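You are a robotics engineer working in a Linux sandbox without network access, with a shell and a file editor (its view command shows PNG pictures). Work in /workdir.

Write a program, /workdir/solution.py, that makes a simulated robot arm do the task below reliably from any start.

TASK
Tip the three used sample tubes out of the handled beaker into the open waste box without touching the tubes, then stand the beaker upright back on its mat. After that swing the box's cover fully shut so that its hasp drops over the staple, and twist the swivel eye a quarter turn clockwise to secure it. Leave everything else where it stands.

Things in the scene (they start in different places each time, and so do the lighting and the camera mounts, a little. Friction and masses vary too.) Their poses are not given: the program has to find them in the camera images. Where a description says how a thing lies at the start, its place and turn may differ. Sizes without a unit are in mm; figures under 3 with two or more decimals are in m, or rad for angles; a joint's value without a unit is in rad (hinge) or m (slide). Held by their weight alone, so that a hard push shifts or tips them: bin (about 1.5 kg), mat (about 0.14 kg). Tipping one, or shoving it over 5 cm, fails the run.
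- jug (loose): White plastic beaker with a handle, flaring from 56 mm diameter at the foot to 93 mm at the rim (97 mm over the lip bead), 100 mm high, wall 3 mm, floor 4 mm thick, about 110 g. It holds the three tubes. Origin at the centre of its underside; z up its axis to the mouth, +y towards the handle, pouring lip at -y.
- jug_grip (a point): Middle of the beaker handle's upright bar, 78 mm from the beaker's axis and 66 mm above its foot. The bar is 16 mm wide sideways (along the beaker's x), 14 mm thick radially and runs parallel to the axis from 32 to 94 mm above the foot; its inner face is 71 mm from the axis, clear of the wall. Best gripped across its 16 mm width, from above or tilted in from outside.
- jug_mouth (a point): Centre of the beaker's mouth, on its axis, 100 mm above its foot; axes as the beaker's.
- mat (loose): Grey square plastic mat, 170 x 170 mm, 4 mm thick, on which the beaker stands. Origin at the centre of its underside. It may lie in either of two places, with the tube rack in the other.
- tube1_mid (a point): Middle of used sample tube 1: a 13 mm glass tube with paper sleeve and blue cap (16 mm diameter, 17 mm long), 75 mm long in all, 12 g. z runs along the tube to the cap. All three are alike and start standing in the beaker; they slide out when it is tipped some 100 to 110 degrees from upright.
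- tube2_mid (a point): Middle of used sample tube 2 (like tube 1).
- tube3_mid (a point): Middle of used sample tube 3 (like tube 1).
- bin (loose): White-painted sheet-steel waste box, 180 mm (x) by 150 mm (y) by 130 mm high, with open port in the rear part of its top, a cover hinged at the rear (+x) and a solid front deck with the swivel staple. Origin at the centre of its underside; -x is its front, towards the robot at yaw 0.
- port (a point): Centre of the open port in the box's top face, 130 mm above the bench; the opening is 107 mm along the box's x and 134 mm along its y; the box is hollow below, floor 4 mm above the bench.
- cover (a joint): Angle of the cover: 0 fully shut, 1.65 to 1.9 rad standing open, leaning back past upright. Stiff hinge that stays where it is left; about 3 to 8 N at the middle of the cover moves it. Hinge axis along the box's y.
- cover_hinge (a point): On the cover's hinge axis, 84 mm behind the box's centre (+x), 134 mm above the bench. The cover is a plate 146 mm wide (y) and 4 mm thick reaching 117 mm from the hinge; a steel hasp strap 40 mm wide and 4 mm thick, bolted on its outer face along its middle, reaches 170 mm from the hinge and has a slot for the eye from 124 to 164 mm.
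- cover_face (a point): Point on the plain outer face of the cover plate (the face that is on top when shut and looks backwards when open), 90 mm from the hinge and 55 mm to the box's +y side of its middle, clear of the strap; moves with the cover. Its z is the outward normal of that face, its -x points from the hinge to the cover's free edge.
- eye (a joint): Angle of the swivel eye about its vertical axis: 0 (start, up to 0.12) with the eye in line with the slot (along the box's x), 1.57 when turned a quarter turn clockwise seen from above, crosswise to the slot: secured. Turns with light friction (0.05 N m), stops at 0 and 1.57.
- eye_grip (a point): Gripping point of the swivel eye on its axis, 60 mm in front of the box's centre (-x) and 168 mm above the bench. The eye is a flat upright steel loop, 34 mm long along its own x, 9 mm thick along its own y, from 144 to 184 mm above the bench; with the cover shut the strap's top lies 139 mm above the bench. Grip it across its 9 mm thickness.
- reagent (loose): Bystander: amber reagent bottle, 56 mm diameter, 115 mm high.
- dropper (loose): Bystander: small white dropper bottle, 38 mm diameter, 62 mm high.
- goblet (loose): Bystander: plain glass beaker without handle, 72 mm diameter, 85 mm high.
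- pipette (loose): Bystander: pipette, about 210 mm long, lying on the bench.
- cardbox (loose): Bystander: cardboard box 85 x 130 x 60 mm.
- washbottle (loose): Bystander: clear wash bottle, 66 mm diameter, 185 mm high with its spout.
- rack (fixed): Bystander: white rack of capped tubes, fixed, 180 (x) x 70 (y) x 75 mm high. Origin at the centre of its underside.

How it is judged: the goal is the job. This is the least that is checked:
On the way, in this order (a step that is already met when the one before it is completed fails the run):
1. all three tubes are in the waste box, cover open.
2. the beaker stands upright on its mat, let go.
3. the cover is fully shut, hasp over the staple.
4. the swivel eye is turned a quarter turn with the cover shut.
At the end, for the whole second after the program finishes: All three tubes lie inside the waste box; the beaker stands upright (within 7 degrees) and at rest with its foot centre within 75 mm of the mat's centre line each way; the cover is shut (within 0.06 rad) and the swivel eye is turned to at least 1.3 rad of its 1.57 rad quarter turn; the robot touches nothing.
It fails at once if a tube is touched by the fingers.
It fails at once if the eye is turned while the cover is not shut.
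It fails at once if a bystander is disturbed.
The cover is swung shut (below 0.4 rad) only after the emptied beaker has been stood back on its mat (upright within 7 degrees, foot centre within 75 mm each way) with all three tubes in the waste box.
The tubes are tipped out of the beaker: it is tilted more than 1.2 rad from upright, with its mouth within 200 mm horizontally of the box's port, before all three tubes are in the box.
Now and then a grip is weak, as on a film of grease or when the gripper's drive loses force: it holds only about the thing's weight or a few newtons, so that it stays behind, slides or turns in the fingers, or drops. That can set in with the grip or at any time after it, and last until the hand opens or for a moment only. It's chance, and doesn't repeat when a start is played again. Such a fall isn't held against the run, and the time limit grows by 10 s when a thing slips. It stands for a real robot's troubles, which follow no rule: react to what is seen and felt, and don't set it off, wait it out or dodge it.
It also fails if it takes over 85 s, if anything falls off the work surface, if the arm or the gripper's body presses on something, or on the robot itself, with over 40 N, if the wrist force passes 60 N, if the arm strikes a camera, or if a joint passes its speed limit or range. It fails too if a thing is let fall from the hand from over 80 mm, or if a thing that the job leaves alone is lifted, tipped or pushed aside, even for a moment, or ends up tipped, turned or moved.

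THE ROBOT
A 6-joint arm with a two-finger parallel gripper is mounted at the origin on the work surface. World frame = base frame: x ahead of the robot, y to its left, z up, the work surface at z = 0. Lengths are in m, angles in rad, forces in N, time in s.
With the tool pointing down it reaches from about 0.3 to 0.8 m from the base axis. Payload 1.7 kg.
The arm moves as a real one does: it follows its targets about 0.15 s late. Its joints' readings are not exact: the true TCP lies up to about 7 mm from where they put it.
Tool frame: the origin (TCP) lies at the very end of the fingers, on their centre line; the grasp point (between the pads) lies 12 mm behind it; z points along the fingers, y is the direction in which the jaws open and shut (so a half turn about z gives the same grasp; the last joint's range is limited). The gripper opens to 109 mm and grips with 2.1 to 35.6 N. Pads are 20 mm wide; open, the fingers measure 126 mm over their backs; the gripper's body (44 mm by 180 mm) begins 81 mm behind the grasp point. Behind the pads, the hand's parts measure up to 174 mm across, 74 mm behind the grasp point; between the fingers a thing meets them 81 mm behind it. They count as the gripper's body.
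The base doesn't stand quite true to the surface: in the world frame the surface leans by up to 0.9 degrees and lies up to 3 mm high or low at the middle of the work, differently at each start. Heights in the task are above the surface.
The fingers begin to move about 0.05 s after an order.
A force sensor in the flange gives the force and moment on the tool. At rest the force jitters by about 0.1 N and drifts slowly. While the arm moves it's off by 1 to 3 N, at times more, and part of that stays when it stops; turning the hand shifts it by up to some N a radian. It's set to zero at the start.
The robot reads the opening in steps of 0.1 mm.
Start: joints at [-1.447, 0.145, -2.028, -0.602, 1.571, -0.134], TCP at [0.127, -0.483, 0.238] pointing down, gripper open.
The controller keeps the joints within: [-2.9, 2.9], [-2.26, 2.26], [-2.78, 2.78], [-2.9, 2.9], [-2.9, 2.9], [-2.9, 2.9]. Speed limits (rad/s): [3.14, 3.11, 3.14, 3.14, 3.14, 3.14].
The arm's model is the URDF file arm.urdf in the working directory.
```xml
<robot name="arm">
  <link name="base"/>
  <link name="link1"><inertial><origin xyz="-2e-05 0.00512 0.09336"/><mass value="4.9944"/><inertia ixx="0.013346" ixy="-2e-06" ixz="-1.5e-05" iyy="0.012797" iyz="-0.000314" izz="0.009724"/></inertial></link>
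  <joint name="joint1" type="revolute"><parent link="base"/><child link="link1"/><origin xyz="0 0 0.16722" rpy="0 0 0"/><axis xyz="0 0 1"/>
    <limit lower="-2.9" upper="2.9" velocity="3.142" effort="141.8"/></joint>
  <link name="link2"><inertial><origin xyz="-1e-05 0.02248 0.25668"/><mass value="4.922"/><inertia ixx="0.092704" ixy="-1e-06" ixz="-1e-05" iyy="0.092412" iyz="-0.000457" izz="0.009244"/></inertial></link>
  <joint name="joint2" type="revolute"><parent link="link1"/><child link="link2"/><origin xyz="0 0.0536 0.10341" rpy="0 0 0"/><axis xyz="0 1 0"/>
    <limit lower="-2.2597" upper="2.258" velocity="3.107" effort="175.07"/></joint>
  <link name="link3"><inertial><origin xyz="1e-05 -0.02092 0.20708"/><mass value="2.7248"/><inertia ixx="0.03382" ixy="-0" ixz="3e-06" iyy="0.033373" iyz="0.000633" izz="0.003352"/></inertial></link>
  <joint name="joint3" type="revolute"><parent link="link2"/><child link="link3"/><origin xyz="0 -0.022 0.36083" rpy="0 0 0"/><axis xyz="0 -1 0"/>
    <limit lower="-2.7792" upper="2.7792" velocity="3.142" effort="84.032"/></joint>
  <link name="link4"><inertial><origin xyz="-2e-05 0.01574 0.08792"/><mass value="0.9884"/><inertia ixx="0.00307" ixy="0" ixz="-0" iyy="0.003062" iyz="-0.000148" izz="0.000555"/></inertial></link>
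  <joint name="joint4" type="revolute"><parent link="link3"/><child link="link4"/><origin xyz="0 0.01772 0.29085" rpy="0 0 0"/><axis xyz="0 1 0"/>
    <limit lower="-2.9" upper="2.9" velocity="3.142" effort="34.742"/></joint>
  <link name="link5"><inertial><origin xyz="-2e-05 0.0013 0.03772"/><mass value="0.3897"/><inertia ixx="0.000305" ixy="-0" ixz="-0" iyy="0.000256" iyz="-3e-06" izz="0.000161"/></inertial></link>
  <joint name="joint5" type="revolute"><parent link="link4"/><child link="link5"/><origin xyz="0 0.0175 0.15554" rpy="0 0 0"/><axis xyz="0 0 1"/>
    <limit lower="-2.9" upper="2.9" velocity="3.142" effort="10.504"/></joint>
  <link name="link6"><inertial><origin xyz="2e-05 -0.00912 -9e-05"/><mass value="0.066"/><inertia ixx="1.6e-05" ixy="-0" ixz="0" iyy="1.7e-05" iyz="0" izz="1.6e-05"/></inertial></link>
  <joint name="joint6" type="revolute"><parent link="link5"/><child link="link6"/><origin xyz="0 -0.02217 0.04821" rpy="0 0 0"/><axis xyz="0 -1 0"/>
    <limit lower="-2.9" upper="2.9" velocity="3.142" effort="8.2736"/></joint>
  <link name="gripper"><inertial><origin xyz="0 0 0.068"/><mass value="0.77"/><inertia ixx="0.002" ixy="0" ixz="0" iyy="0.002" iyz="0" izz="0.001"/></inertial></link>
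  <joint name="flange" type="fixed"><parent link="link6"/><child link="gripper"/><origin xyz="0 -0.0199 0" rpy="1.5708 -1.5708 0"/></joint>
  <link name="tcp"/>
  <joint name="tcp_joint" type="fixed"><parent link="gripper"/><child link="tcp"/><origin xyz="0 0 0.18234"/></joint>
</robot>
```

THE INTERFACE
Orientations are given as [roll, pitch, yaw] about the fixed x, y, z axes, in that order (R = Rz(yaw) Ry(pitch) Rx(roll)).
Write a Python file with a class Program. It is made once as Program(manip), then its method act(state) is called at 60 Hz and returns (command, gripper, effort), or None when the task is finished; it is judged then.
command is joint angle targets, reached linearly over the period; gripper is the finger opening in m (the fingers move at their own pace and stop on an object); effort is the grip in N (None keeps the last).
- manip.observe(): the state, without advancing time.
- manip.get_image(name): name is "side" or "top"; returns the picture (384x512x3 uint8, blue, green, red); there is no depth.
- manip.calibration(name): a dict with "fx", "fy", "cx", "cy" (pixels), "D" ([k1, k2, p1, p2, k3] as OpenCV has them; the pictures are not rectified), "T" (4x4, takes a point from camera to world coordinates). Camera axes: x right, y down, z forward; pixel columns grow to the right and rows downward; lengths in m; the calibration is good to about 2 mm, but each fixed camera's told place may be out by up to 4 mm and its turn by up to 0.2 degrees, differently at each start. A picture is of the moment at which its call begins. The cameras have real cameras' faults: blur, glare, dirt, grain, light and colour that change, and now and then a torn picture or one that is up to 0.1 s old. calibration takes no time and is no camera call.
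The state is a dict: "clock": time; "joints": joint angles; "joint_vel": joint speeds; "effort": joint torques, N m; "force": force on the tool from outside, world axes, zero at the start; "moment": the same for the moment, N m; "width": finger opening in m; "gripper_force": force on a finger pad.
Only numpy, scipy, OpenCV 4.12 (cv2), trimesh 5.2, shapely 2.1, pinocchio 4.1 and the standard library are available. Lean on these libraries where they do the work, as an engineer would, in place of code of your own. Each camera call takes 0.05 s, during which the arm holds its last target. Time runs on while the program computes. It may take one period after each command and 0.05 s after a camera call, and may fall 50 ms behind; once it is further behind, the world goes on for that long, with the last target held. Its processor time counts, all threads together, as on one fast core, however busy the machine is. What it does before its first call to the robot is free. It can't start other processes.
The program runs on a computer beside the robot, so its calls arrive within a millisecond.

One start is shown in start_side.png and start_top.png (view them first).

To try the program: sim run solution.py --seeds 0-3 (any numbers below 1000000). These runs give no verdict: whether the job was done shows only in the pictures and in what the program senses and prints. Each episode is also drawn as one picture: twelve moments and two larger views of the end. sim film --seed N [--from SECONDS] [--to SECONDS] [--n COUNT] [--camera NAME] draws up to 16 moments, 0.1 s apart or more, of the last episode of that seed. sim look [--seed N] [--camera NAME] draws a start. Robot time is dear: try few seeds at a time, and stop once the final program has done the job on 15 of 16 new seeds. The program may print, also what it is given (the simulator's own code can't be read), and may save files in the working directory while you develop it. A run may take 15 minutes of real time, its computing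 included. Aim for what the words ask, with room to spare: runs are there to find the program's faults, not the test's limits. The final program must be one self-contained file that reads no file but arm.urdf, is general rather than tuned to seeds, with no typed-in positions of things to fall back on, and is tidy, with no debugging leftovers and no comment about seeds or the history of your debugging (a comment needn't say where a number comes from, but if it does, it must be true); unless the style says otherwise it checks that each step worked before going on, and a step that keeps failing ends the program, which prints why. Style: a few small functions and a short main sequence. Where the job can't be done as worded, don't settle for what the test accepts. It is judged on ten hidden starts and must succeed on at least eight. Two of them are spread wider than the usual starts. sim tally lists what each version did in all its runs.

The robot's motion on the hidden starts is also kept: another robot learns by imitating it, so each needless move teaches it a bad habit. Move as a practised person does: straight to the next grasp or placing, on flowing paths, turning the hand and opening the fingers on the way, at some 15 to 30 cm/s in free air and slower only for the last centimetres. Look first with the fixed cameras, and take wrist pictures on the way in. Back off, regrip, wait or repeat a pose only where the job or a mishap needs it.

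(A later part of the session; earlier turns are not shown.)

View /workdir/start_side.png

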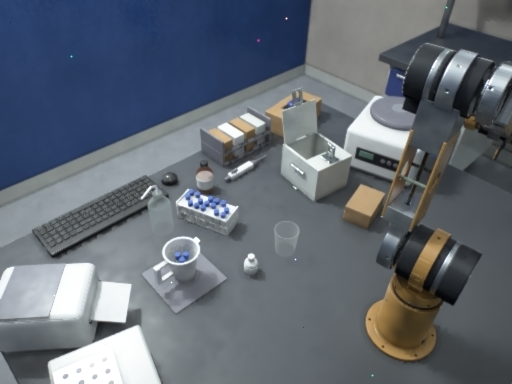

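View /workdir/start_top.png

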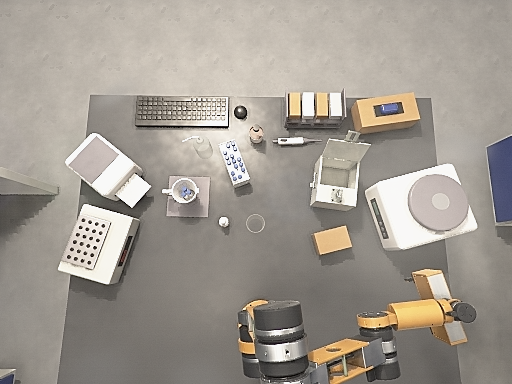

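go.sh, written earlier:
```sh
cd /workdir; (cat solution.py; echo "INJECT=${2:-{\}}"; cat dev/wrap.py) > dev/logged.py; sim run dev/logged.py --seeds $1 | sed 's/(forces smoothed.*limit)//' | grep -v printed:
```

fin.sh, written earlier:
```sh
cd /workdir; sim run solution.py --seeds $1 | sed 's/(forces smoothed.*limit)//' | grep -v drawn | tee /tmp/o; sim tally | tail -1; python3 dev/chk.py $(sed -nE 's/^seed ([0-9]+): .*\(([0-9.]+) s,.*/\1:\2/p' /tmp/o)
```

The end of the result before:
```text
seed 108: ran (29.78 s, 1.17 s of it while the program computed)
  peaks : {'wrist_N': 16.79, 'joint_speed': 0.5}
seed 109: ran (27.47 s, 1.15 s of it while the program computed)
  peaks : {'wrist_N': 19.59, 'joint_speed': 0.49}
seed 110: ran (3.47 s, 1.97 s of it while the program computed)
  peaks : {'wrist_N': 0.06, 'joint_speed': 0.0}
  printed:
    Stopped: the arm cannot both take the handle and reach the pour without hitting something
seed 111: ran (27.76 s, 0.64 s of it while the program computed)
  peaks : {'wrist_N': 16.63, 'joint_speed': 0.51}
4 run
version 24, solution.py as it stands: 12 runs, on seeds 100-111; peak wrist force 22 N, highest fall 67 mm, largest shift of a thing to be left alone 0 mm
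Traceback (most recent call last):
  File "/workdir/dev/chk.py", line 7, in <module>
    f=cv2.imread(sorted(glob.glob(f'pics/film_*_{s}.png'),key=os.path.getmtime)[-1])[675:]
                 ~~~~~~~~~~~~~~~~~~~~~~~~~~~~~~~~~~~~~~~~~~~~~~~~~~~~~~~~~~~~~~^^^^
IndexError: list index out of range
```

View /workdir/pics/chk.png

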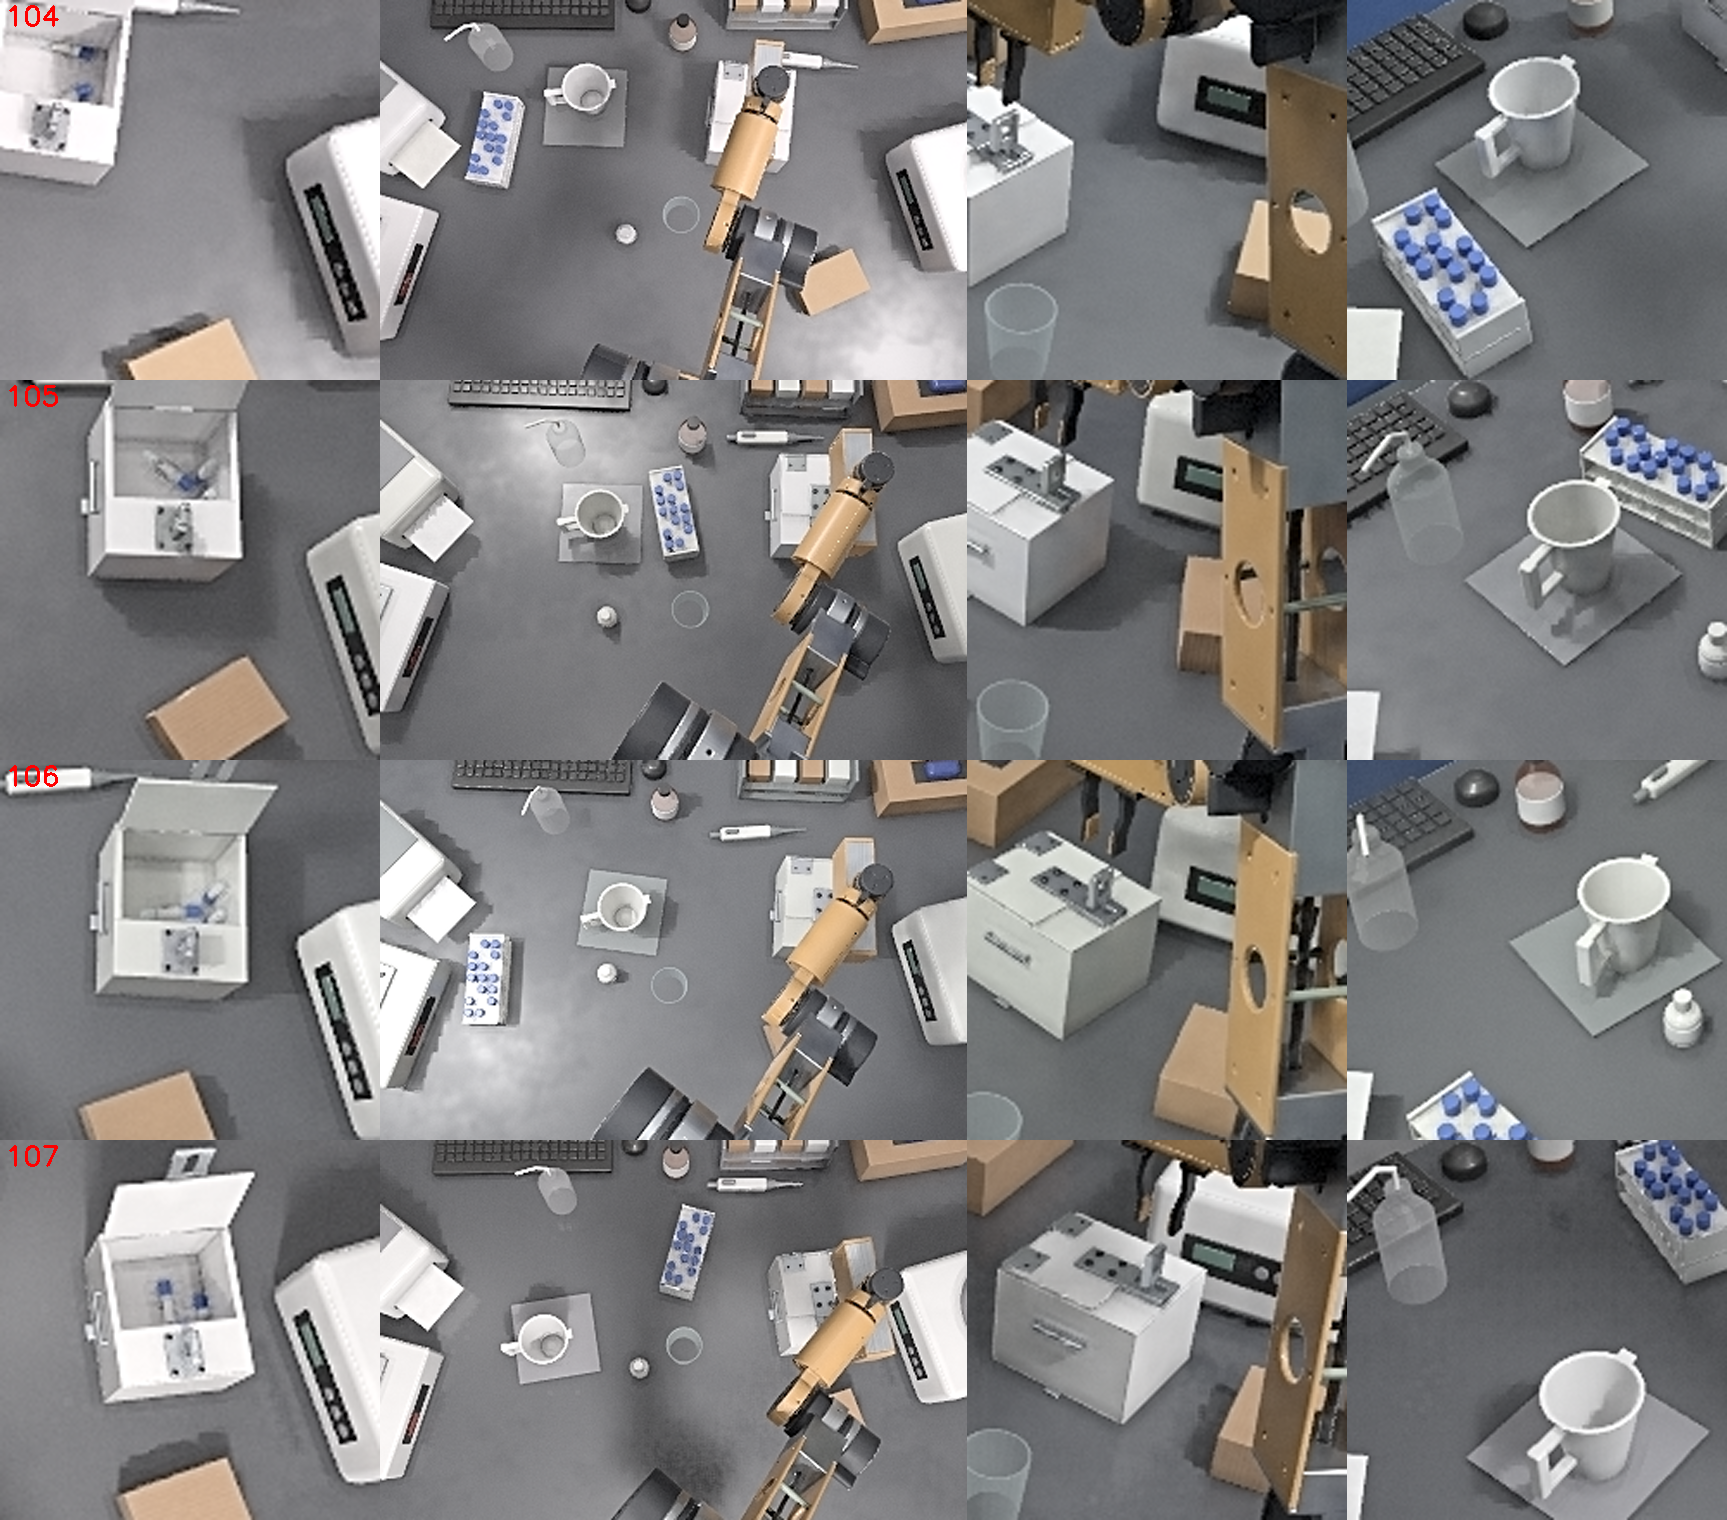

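```bash
cd /workdir; python3 dev/chk.py 108:29.8 109:27.5 111:27.8; bash dev/go.sh 110; python3 - <<'E'
import sys; sys.path.insert(0,'dev')
from an import *
f=sorted(glob.glob('data/r_*'),key=os.path.getmtime)[-1]; print(f); d=pickle.load(open(f,'rb'))
np.set_printoptions(precision=3)
for k in ('home','box','bottle'): print(k,d[k][:3,3],pin.log3(d[k][:3,:3]))
print(d['cover']); P=plan_pours(d['box'],d['cover'])
for l,g in GRIPS.items(): print(l,P[l][0],pick_cost(d['home']@g,d['bottle']),strain(d['home']@g,PICK_JOINTS))
o=[]
for n in CAMERAS:
    v=view(d,'start',n); im=cv2.resize(v.image,None,fx=3,fy=3,interpolation=cv2.INTER_CUBIC)
    for m,k in ((jug_edges,'home'),(box_edges,'box'),(bottle_edges,'bottle')):
        p=v.outline(m,d[k]).mean(1)
        if k=='bottle': p=np.vstack([p,SPOUT])
        u,w=v.project(p,d[k][None])
        for a,b in zip(u[0],w[0]): cv2.circle(im,(int(3*a+1),int(3*b+1)),1,(0,0,255),-1)
    o.append(im[250:1000,300:1250])
cv2.imwrite('pics/z.png',np.hstack(o))
E
```

View /workdir/pics/chk.png

View /workdir/pics/z.png

```text
seed 110: ran (3.03 s, 1.43 s of it while the program computed)
  peaks : {'wrist_N': 0.06, 'joint_speed': 0.0}
    Stopped: the arm cannot both take the handle and reach the pour without hitting something
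    0.210374  Wmin 9.00
1 run
data/r_0.210374.pkl
home [0.656 0.152 0.01 ] [ 0.     0.    -2.777]
box [ 0.551 -0.081  0.004] [ 0.    -0.    -0.007]
bottle [0.684 0.354 0.   ] [0.  0.  2.7]
1.7000000000000002
0 inf inf inf
0.15 inf inf inf
0.3 inf inf inf
0.4 0.6415789153050613 inf inf
0.5 0.4733576412428126 inf inf
0.6 0.4048922295003097 inf inf
0.7 0.4113595905051061 inf inf
0.8 0.37099237247769634 inf inf
0.9 0.3839149751221546 inf inf
[ WARN:0@0.748] global loadsave.cpp:1063 imwrite_ Unsupported depth image for selected encoder is fallbacked to CV_8U.
```

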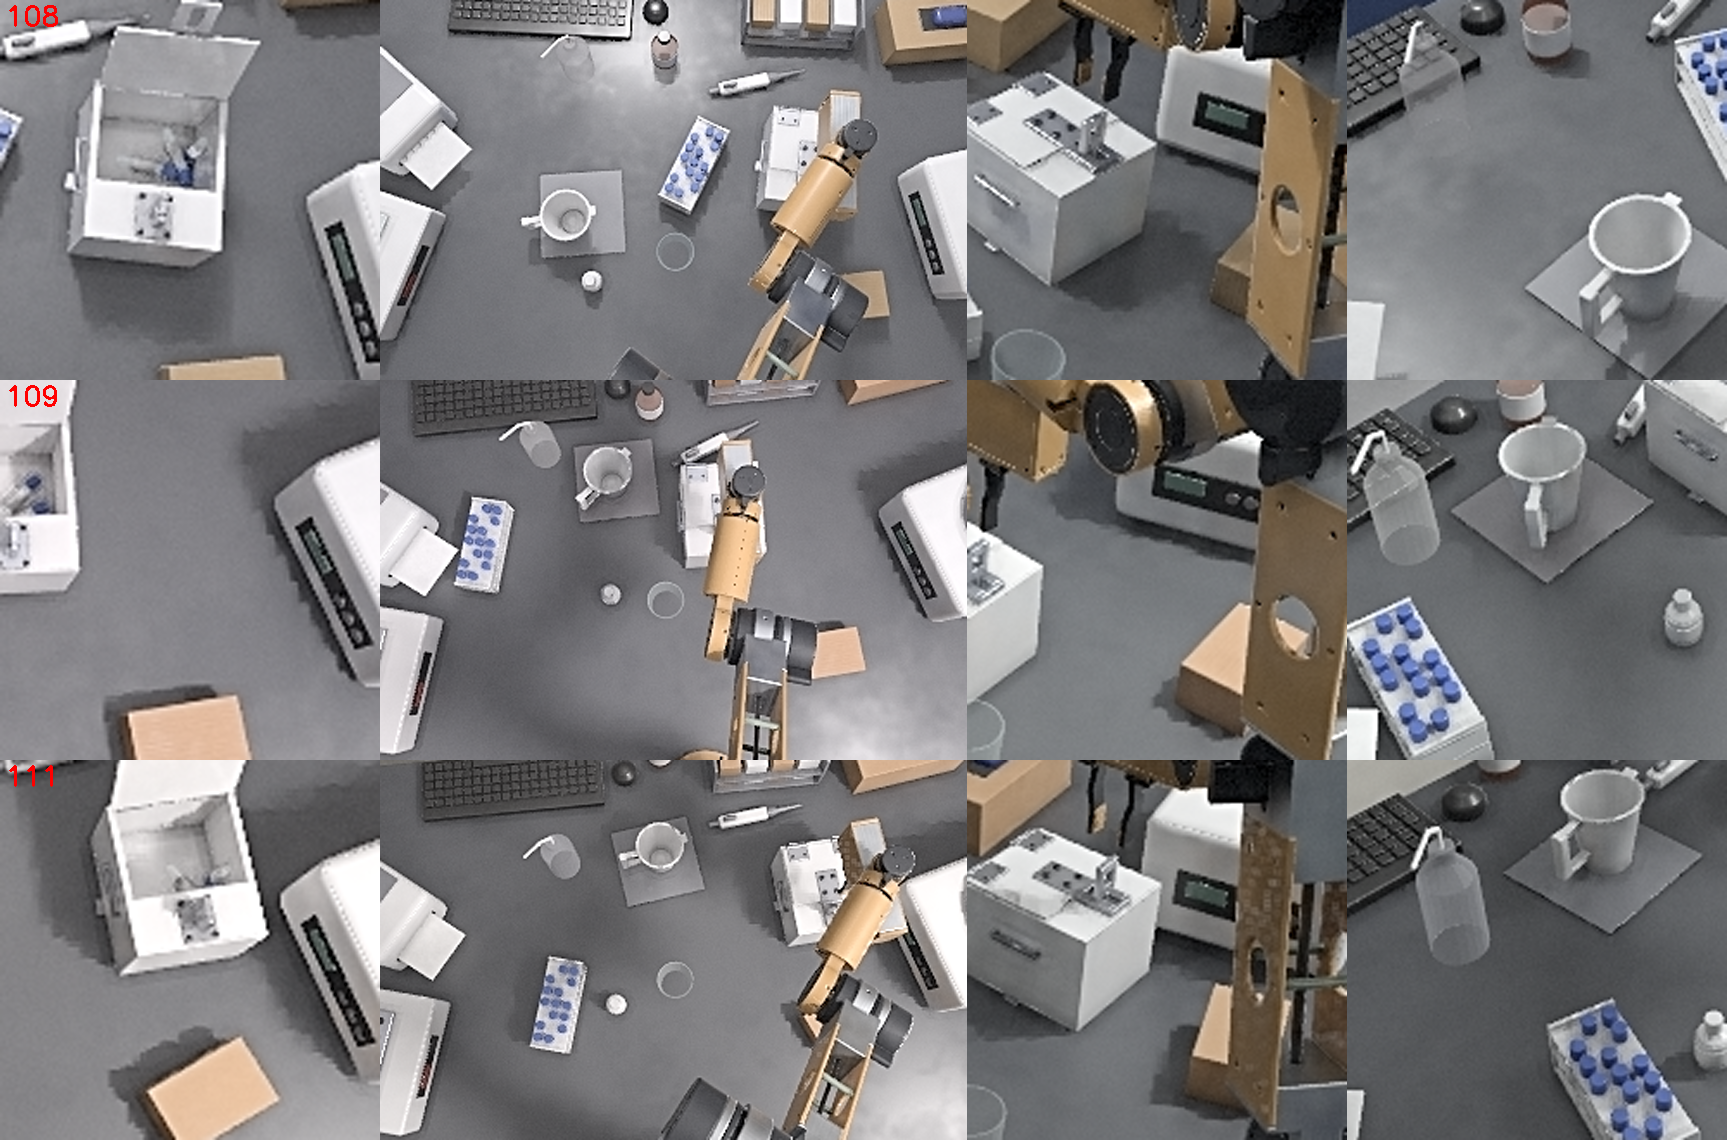

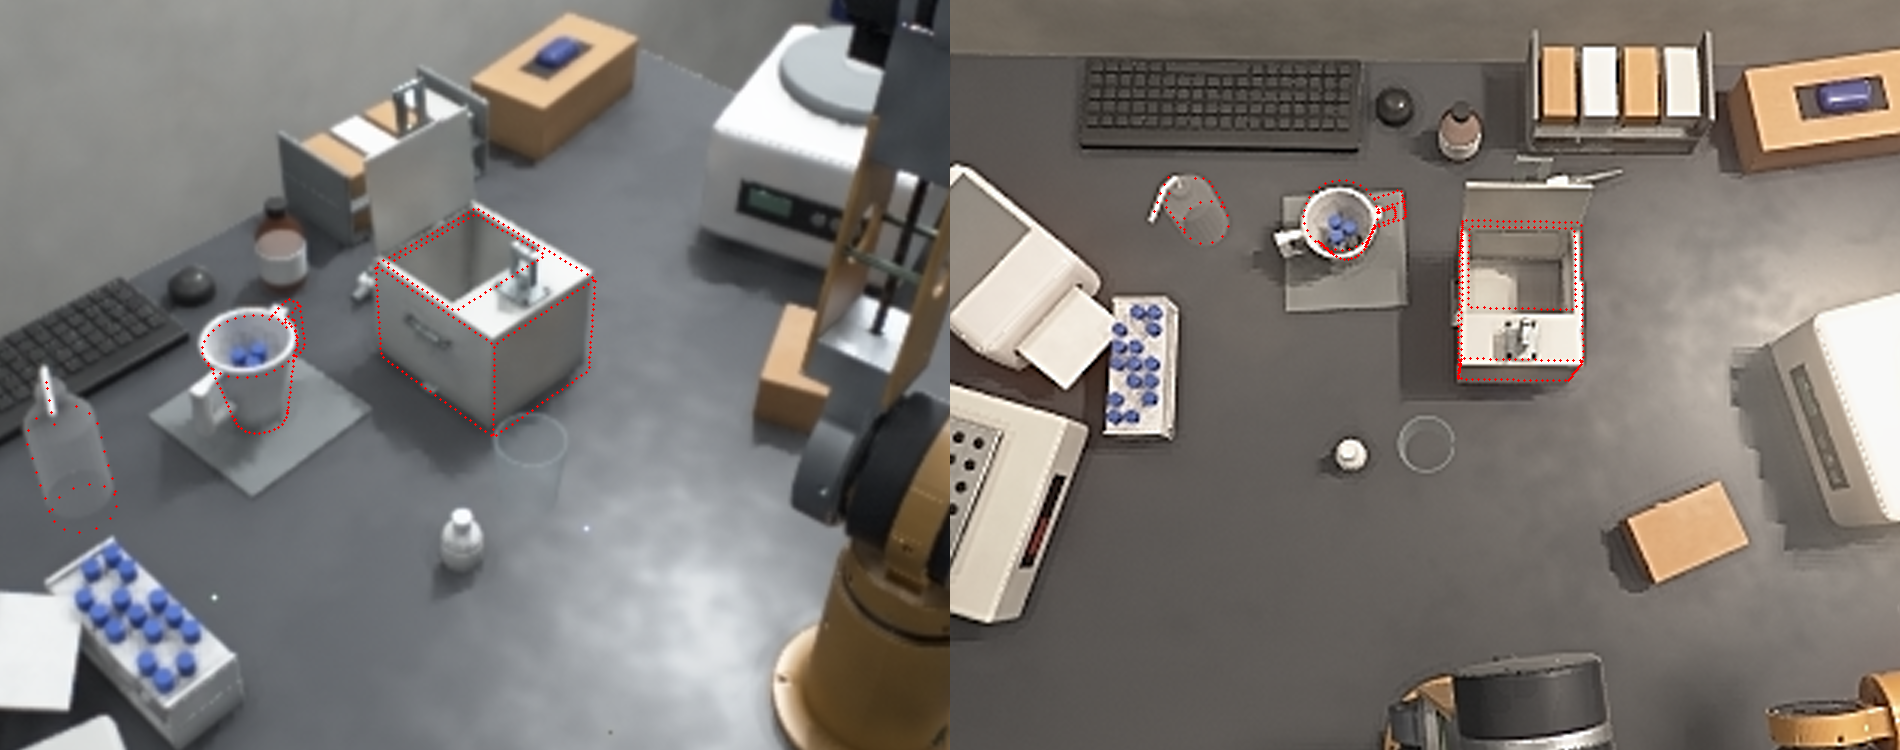

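```bash
cd /workdir; cat > dev/yaw.py <<'E'
import sys,time; sys.path.insert(0,'dev')
from an import *
def sets():
    for i in range(28):
        d=pickle.load(open('data/s%d.pkl'%i,'rb')); cal={n:d[n+'_cal'] for n in CAMERAS}
        yield i,[View(M(d[n][0],cal),n) for n in CAMERAS]
    d=pickle.load(open('data/r_0.210374.pkl','rb'))
    for ph,k in (('start',0),('start',1),('end',0)): yield 110,[view(d,ph,n,k) for n in CAMERAS]
if __name__=='__main__':
  A=np.linspace(-np.pi,np.pi,41)
  for i,V in sets():
    T=max(peaks(V,ring(.047,.1,24),bench(.007,MAT_TOP),[0],1,3),key=lambda T:refine(V,jug_edges,T@pose(turn=.3*Z))[0])
    P=T@pose(turn=np.outer(A,Z)); st=np.linspace(-.009,.009,7); S=pose(grid(st,st,0))
    old=np.array([sum(v.match(v.outline(jug_edges,p),p,.7) for v in V) for p in P])
    t=time.process_time()
    new=np.array([sum(v.match(v.outline(jug_edges,p),S@p).max() for v in V) for p in P]); t=time.process_time()-t
    sm=np.array([sum(v.match(e:=v.outline(jug_edges,p),S@p).max()*len(e)/100 for v in V) for p in P])
    out=[]
    for s in (old,new,sm):
        near=abs(A-A[sm.argmax()])<.5; out.append('%5.2f x%.2f'%(A[s.argmax()],s[near].max()/s[~near].max()))
    print(i,*out,'%.3f'%t,sep='   ')
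E
python3 dev/yaw.py
```

```text
0    0.63 x1.09    0.63 x1.29    0.63 x1.39   0.071
1    0.00 x1.23    0.00 x1.32    0.00 x1.40   0.063
2    0.47 x1.28    0.47 x1.22    0.47 x1.30   0.051
3   -0.16 x1.14    0.00 x1.19    0.00 x1.21   0.057
4    0.63 x1.37    0.63 x1.32    0.63 x1.42   0.053
5   -0.16 x1.13    0.00 x1.30    0.00 x1.44   0.061
6   -0.16 x1.54   -0.16 x1.39   -0.16 x1.46   0.058
7    0.79 x1.40    0.79 x1.37    0.79 x1.50   0.055
8    0.00 x1.34    0.00 x1.35    0.00 x1.45   0.052
9    0.16 x1.27    0.16 x1.25    0.16 x1.37   0.065
10   -0.16 x1.29    0.00 x1.36    0.00 x1.42   0.072
11    0.31 x1.23    0.31 x1.24    0.31 x1.48   0.062
12    0.16 x1.24    0.16 x1.18    0.16 x1.14   0.055
13    0.16 x1.13    0.16 x1.20    0.16 x1.22   0.052
14    0.00 x1.21    0.00 x1.18    0.00 x1.35   0.054
15    0.00 x1.19    0.16 x1.26    0.16 x1.34   0.062
16    0.47 x1.24    0.47 x1.31    0.47 x1.37   0.059
17    0.31 x1.17    0.31 x1.31    0.31 x1.46   0.056
18    0.47 x1.02    0.47 x1.14    0.47 x1.32   0.054
19    0.16 x1.17    0.16 x1.24    0.16 x1.34   0.052
20    0.63 x1.21    0.63 x1.24    0.63 x1.50   0.056
21    0.00 x1.12   -0.16 x1.10    0.00 x1.14   0.056
22    0.31 x1.17    0.31 x1.31    0.31 x1.39   0.103
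23    0.16 x1.27    0.16 x1.24    0.16 x1.33   0.098
24   -0.31 x1.23   -0.31 x1.27   -0.31 x1.28   0.099
25    0.47 x1.32    0.47 x1.39    0.47 x1.49   0.074
26    0.31 x1.24    0.16 x1.28    0.16 x1.35   0.067
27    0.31 x1.16    0.31 x1.11    0.31 x1.15   0.064
110   -2.67 x0.84    0.31 x1.09    0.31 x1.22   0.063
110   -2.67 x0.81    0.31 x1.08    0.31 x1.21   0.054
110   -2.67 x0.84    0.31 x1.09    0.31 x1.22   0.056
```

```bash
cd /workdir; PYTHONPATH=dev python3 - <<'E'
from ed import *
cut("def find_handle","def refine",'''def find_handle(views, jug, span=1.9):
    """The beaker's pose, spun about its axis to where the handle shows, within the span that the hand can take."""
    steps = np.linspace(-0.009, 0.009, 7)
    shifts = pose(grid(steps, steps, 0))

    def evidence(view, T):
        edges = view.outline(jug_edges, T)
        return len(edges) * view.match(edges, shifts @ T).max()

    poses = jug @ pose(turn=np.outer(np.linspace(-span, span, 25), Z))
    return max(poses, key=lambda T: sum(evidence(v, T) for v in views))


''')
save()
E
python3 - <<'E'
import sys; sys.path.insert(0,'dev')
from yaw import *
src=open('dev/logged.py').read(); old={}; exec(src[:src.index('INJECT=')],old)
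for i,V in sets():
    t=time.process_time(); J=find_jug(V); t=time.process_time()-t; O=old['find_jug'](V); K=find_slipped_jug(V,J)
    print(i,(1000*(J-O)[:3,3]).round(1),'dyaw %.3f'%pin.log3(J[:3,:3]@O[:3,:3].T)[2],'%.2fs'%t,'slipped-finder %.3f'%abs(J-K).max())
E
python3 dev/ly.py 0.234300 0.209718 | cut -c1-200; sed -i 's/c(p,325,455,165,295)/c(p,280,450,140,295)/; s/c(f,920,1070,130,280)/c(f,880,1060,120,280)/' dev/chk.py
```

```text
0 [-0.  -0.5  0. ] dyaw -0.005 0.18s slipped-finder 0.019
1 [0. 0. 0.] dyaw -0.000 0.18s slipped-finder 0.020
2 [0. 0. 0.] dyaw 0.000 0.17s slipped-finder 0.000
3 [0. 0. 0.] dyaw 0.000 0.19s slipped-finder 0.000
4 [-0.1 -0.3 -0.1] dyaw -0.005 0.18s slipped-finder 0.003
5 [1.1 0.7 0.3] dyaw 0.024 0.21s slipped-finder 0.013
6 [0. 0. 0.] dyaw -0.005 0.20s slipped-finder 0.002
7 [ 0.3 -0.  -0.1] dyaw 0.003 0.19s slipped-finder 0.001
8 [0. 0. 0.] dyaw 0.000 0.22s slipped-finder 0.010
9 [ 0.1  0.2 -0.1] dyaw 0.005 0.18s slipped-finder 0.006
10 [0.9 0.3 0.1] dyaw 0.010 0.18s slipped-finder 0.007
11 [0.2 0.1 0. ] dyaw 0.006 0.17s slipped-finder 0.001
12 [ 1.   0.9 -0.2] dyaw 0.025 0.19s slipped-finder 0.066
13 [-0.4 -0.2  0.2] dyaw -0.009 0.18s slipped-finder 0.000
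14 [ 0.8  0.2 -0. ] dyaw 0.008 0.21s slipped-finder 0.028
15 [-0.2 -0.3 -0. ] dyaw -0.005 0.21s slipped-finder 0.001
16 [0. 0. 0.] dyaw 0.000 0.19s slipped-finder 0.003
17 [-0.2 -0.1 -0.1] dyaw -0.001 0.18s slipped-finder 0.013
18 [0. 0. 0.] dyaw 0.000 0.18s slipped-finder 0.006
19 [-0.4 -0.1  0.1] dyaw -0.002 0.20s slipped-finder 0.001
20 [-0.1 -0.4 -0.1] dyaw -0.005 0.19s slipped-finder 0.005
21 [0. 0. 0.] dyaw 0.000 0.19s slipped-finder 0.005
22 [-0.1  0.3  0.1] dyaw -0.004 0.18s slipped-finder 0.006
23 [0. 0. 0.] dyaw -0.002 0.18s slipped-finder 0.003
24 [0. 0. 0.] dyaw 0.004 0.18s slipped-finder 0.003
25 [-0.1  0.3  0.1] dyaw 0.000 0.24s slipped-finder 0.003
26 [-2.2 -1.2 -0.1] dyaw -0.022 0.25s slipped-finder 0.013
27 [0. 0. 0.] dyaw -0.001 0.24s slipped-finder 0.003
110 [-2.4  1.3 -2.4] dyaw 3.010 0.25s slipped-finder 0.013
110 [-2.2  1.6 -2.4] dyaw 3.014 0.25s slipped-finder 0.005
110 [-2.6  1.9 -2.2] dyaw 3.007 0.28s slipped-finder 0.010
0.31688404083251953
0.28531197
[[0.989, -0.15, 0.003, 0.005], [0.033, 0.197, -0.98, 0.074], [0.146, 0.969, 0.199, 0.023], [0.0, 0.0, 0.0, 1.0]] -0.006432686
(np.float64(0.652217452407546), 0.9) [(0, np.float64(inf), inf), (0.15, np.float64(0.26), inf), (0.3, np.float64(0.23), inf), (0.4, np.float64(0.22), inf), (0.5, np.float64(0.21), inf), (0.6, np.float
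0.4424111843109131
0.41396713
[[1.0, 0.001, -0.007, 0.007], [-0.007, 0.199, -0.98, -0.021], [0.0, 0.98, 0.199, 0.024], [0.0, 0.0, 0.0, 1.0]] -0.011774439
(inf, 0) [(0, inf, inf), (0.15, inf, inf), (0.3, inf, inf), (0.4, inf, inf), (0.5, inf, np.float64(0.62)), (0.6, inf, np.float64(0.51)), (0.7, inf, np.float64(0.47)), (0.8, inf, np.float64(0.43)), (0.
```

```bash
cd /workdir; bash dev/fin.sh 110,200-203
```

```text
seed 110: ran (32.87 s, 1.32 s of it while the program computed)
  peaks : {'wrist_N': 19.15, 'joint_speed': 0.51}
  printed:
    Slip: the handle is not firmly held
seed 200: ran (29.07 s, 1.01 s of it while the program computed)
  peaks : {'wrist_N': 21.44, 'joint_speed': 0.51}
seed 201: ran (30.37 s, 1.02 s of it while the program computed)
  peaks : {'wrist_N': 14.87, 'joint_speed': 0.51}
seed 202: ran (33.22 s, 1.62 s of it while the program computed)
  peaks : {'wrist_N': 18.23, 'joint_speed': 0.51}
seed 203: ran (26.44 s, 0.69 s of it while the program computed)
  peaks : {'wrist_N': 20.52, 'joint_speed': 0.5}
5 run
version 26, solution.py as it stands: 5 runs, on seeds 110,200-203; peak wrist force 21 N, highest fall 93 mm, largest shift of a thing to be left alone 0 mm
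```

View /workdir/pics/chk.png

```bash
cd /workdir; sim tally; sim --help; cp $(ls -t pics/film_*_110.png | head -1) pics/z.png
```

View /workdir/pics/z.png

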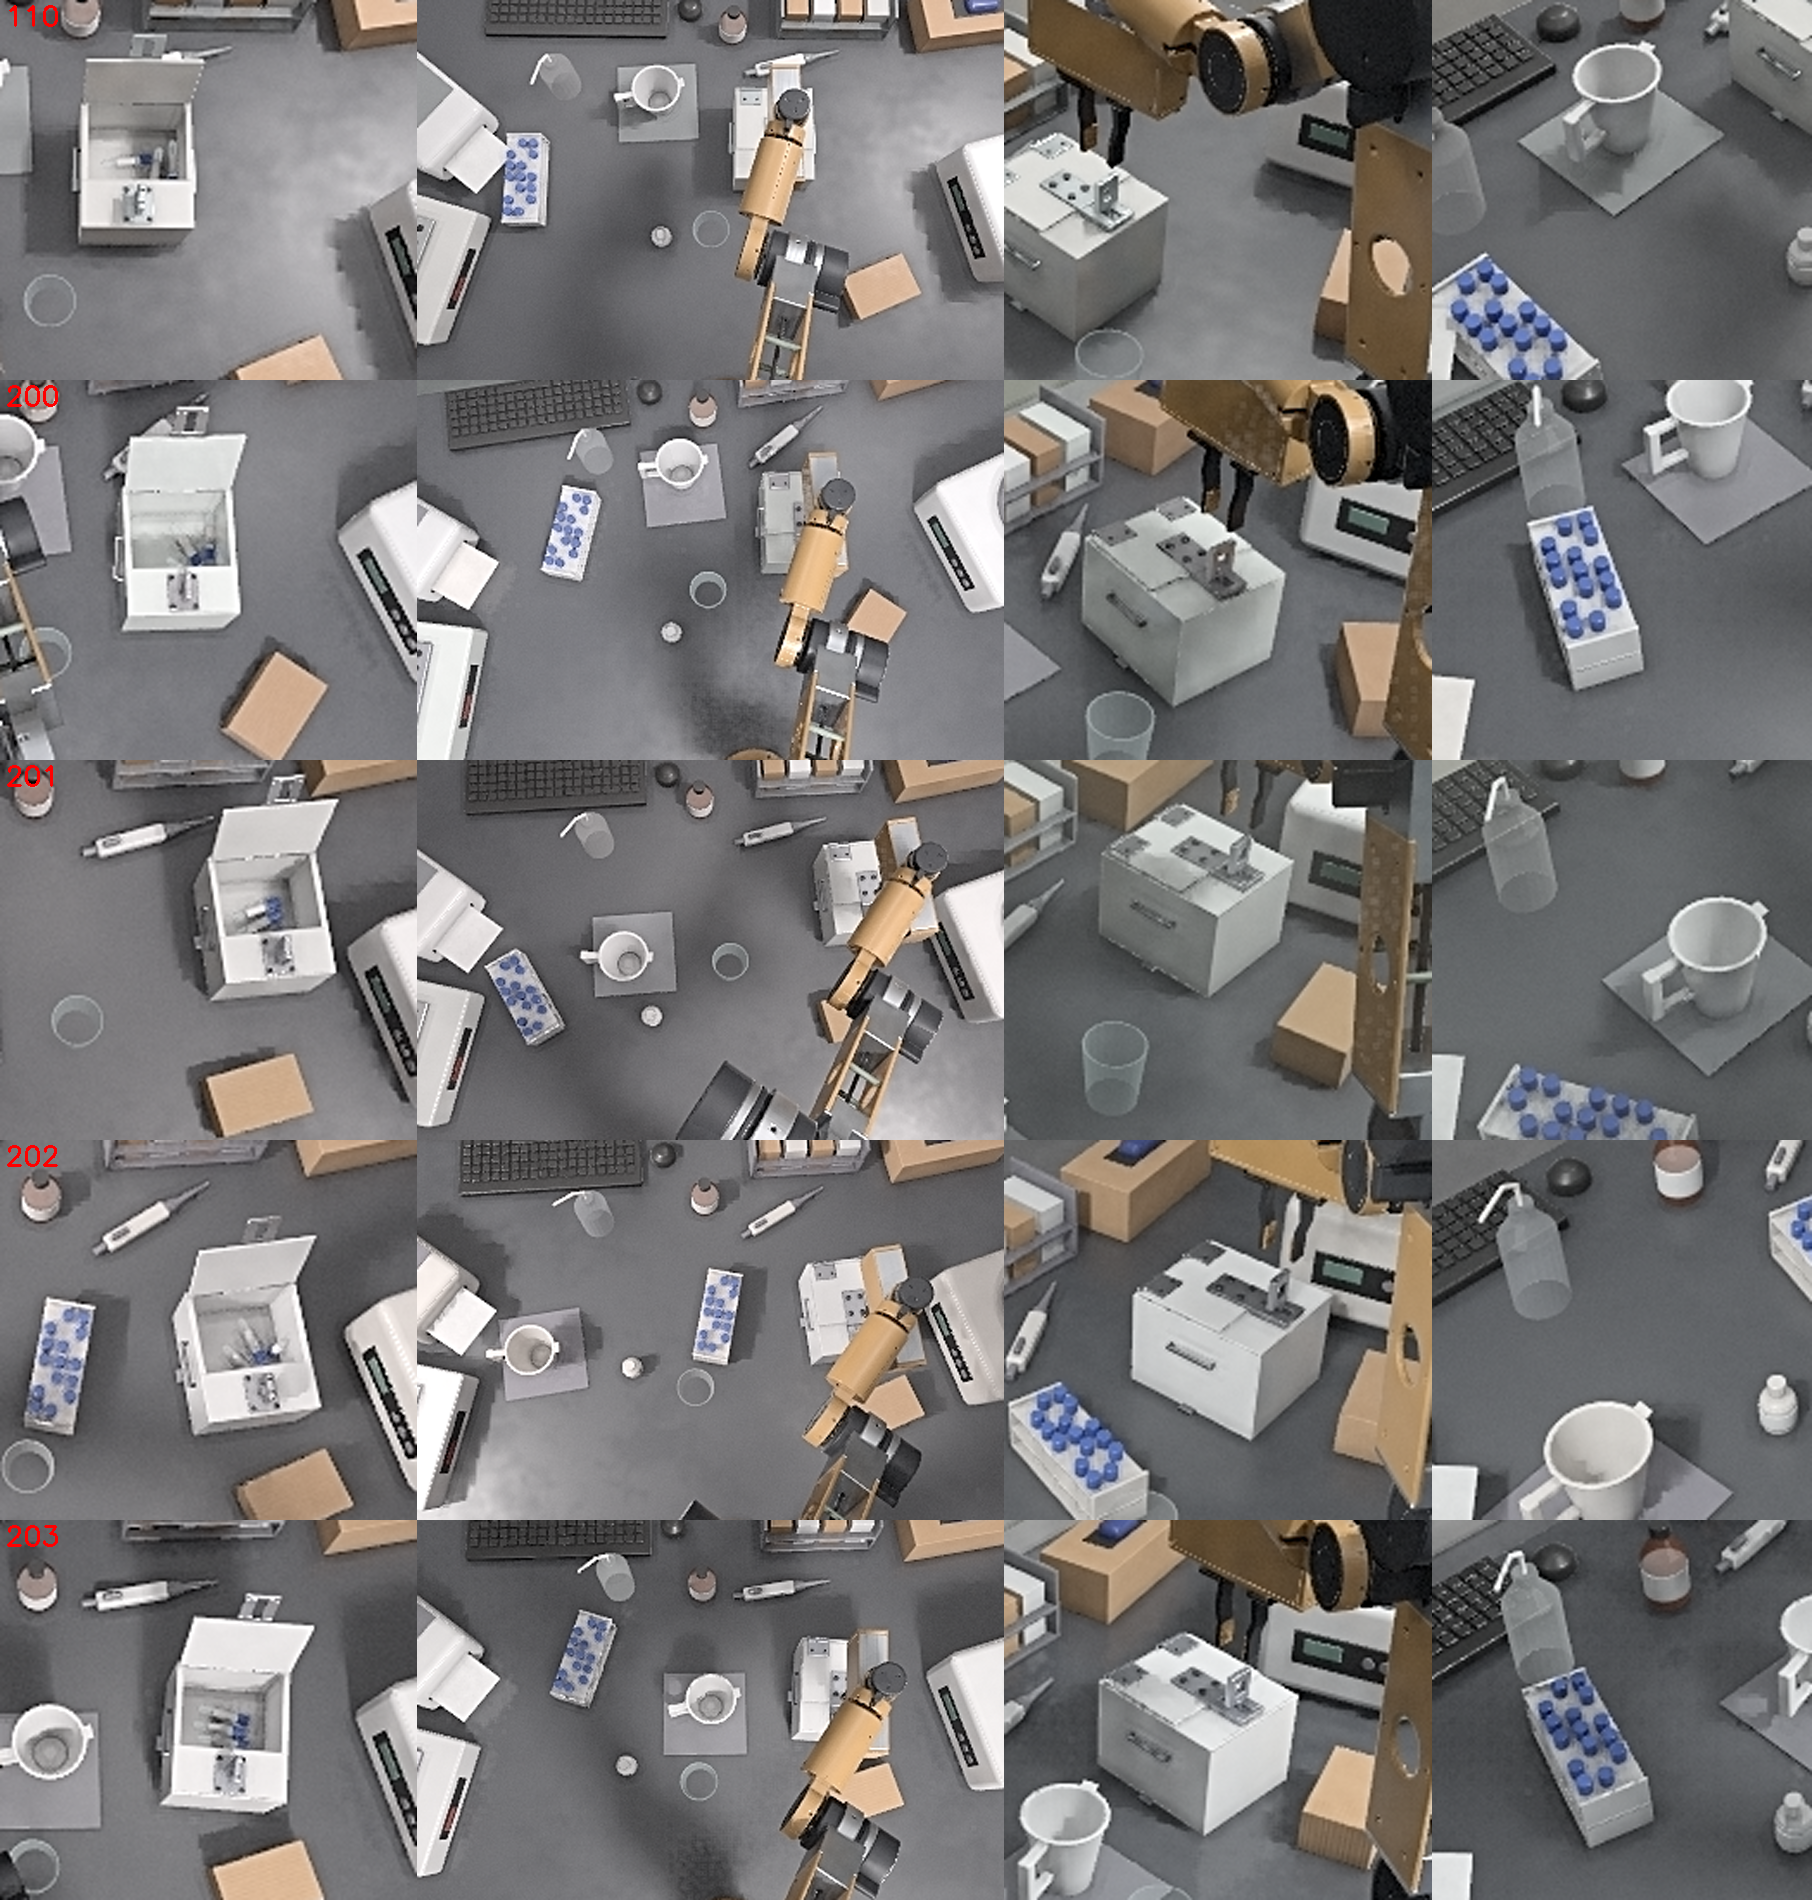

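```text
versions 1-14: 64 runs
version 15, dev/logged.py: 1 runs, on seeds 29; peak wrist force 20 N, highest fall 80 mm, largest shift of a thing to be left alone 0 mm
version 16, dev/logged.py: 1 runs, on seeds 27; peak wrist force 2 N, highest fall 174 mm, largest shift of a thing to be left alone 0 mm
version 17, dev/logged.py: 1 runs, on seeds 19; peak wrist force 19 N, highest fall 59 mm, largest shift of a thing to be left alone 0 mm
version 18, dev/logged.py: 1 runs, on seeds 9; peak wrist force 7 N, highest fall 0 mm, largest shift of a thing to be left alone 0 mm
version 19, dev/logged.py: 2 runs, on seeds 9,27; peak wrist force 7 N, highest fall 0 mm, largest shift of a thing to be left alone 0 mm
version 20, dev/logged.py: 2 runs, on seeds 9,27; peak wrist force 18 N, highest fall 63 mm, largest shift of a thing to be left alone 0 mm
version 21, dev/logged.py: 1 runs, on seeds 9; peak wrist force 20 N, highest fall 57 mm, largest shift of a thing to be left alone 0 mm
version 22, dev/logged.py: 1 runs, on seeds 27; peak wrist force 8 N, highest fall 10 mm, largest shift of a thing to be left alone 0 mm
version 23, dev/logged.py: 1 runs, on seeds 9; peak wrist force 20 N, highest fall 55 mm, largest shift of a thing to be left alone 0 mm
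version 24, solution.py: 12 runs, on seeds 100-111; peak wrist force 22 N, highest fall 67 mm, largest shift of a thing to be left alone 0 mm
version 25, dev/logged.py: 1 runs, on seeds 110; peak wrist force 0 N, highest fall 0 mm, largest shift of a thing to be left alone 0 mm
version 26, solution.py as it stands: 5 runs, on seeds 110,200-203; peak wrist force 21 N, highest fall 93 mm, largest shift of a thing to be left alone 0 mm
usage: sim [-h] {run,look,film,tally} ...

positional arguments:
  {run,look,film,tally}

options:
  -h, --help            show this help message and exit
```

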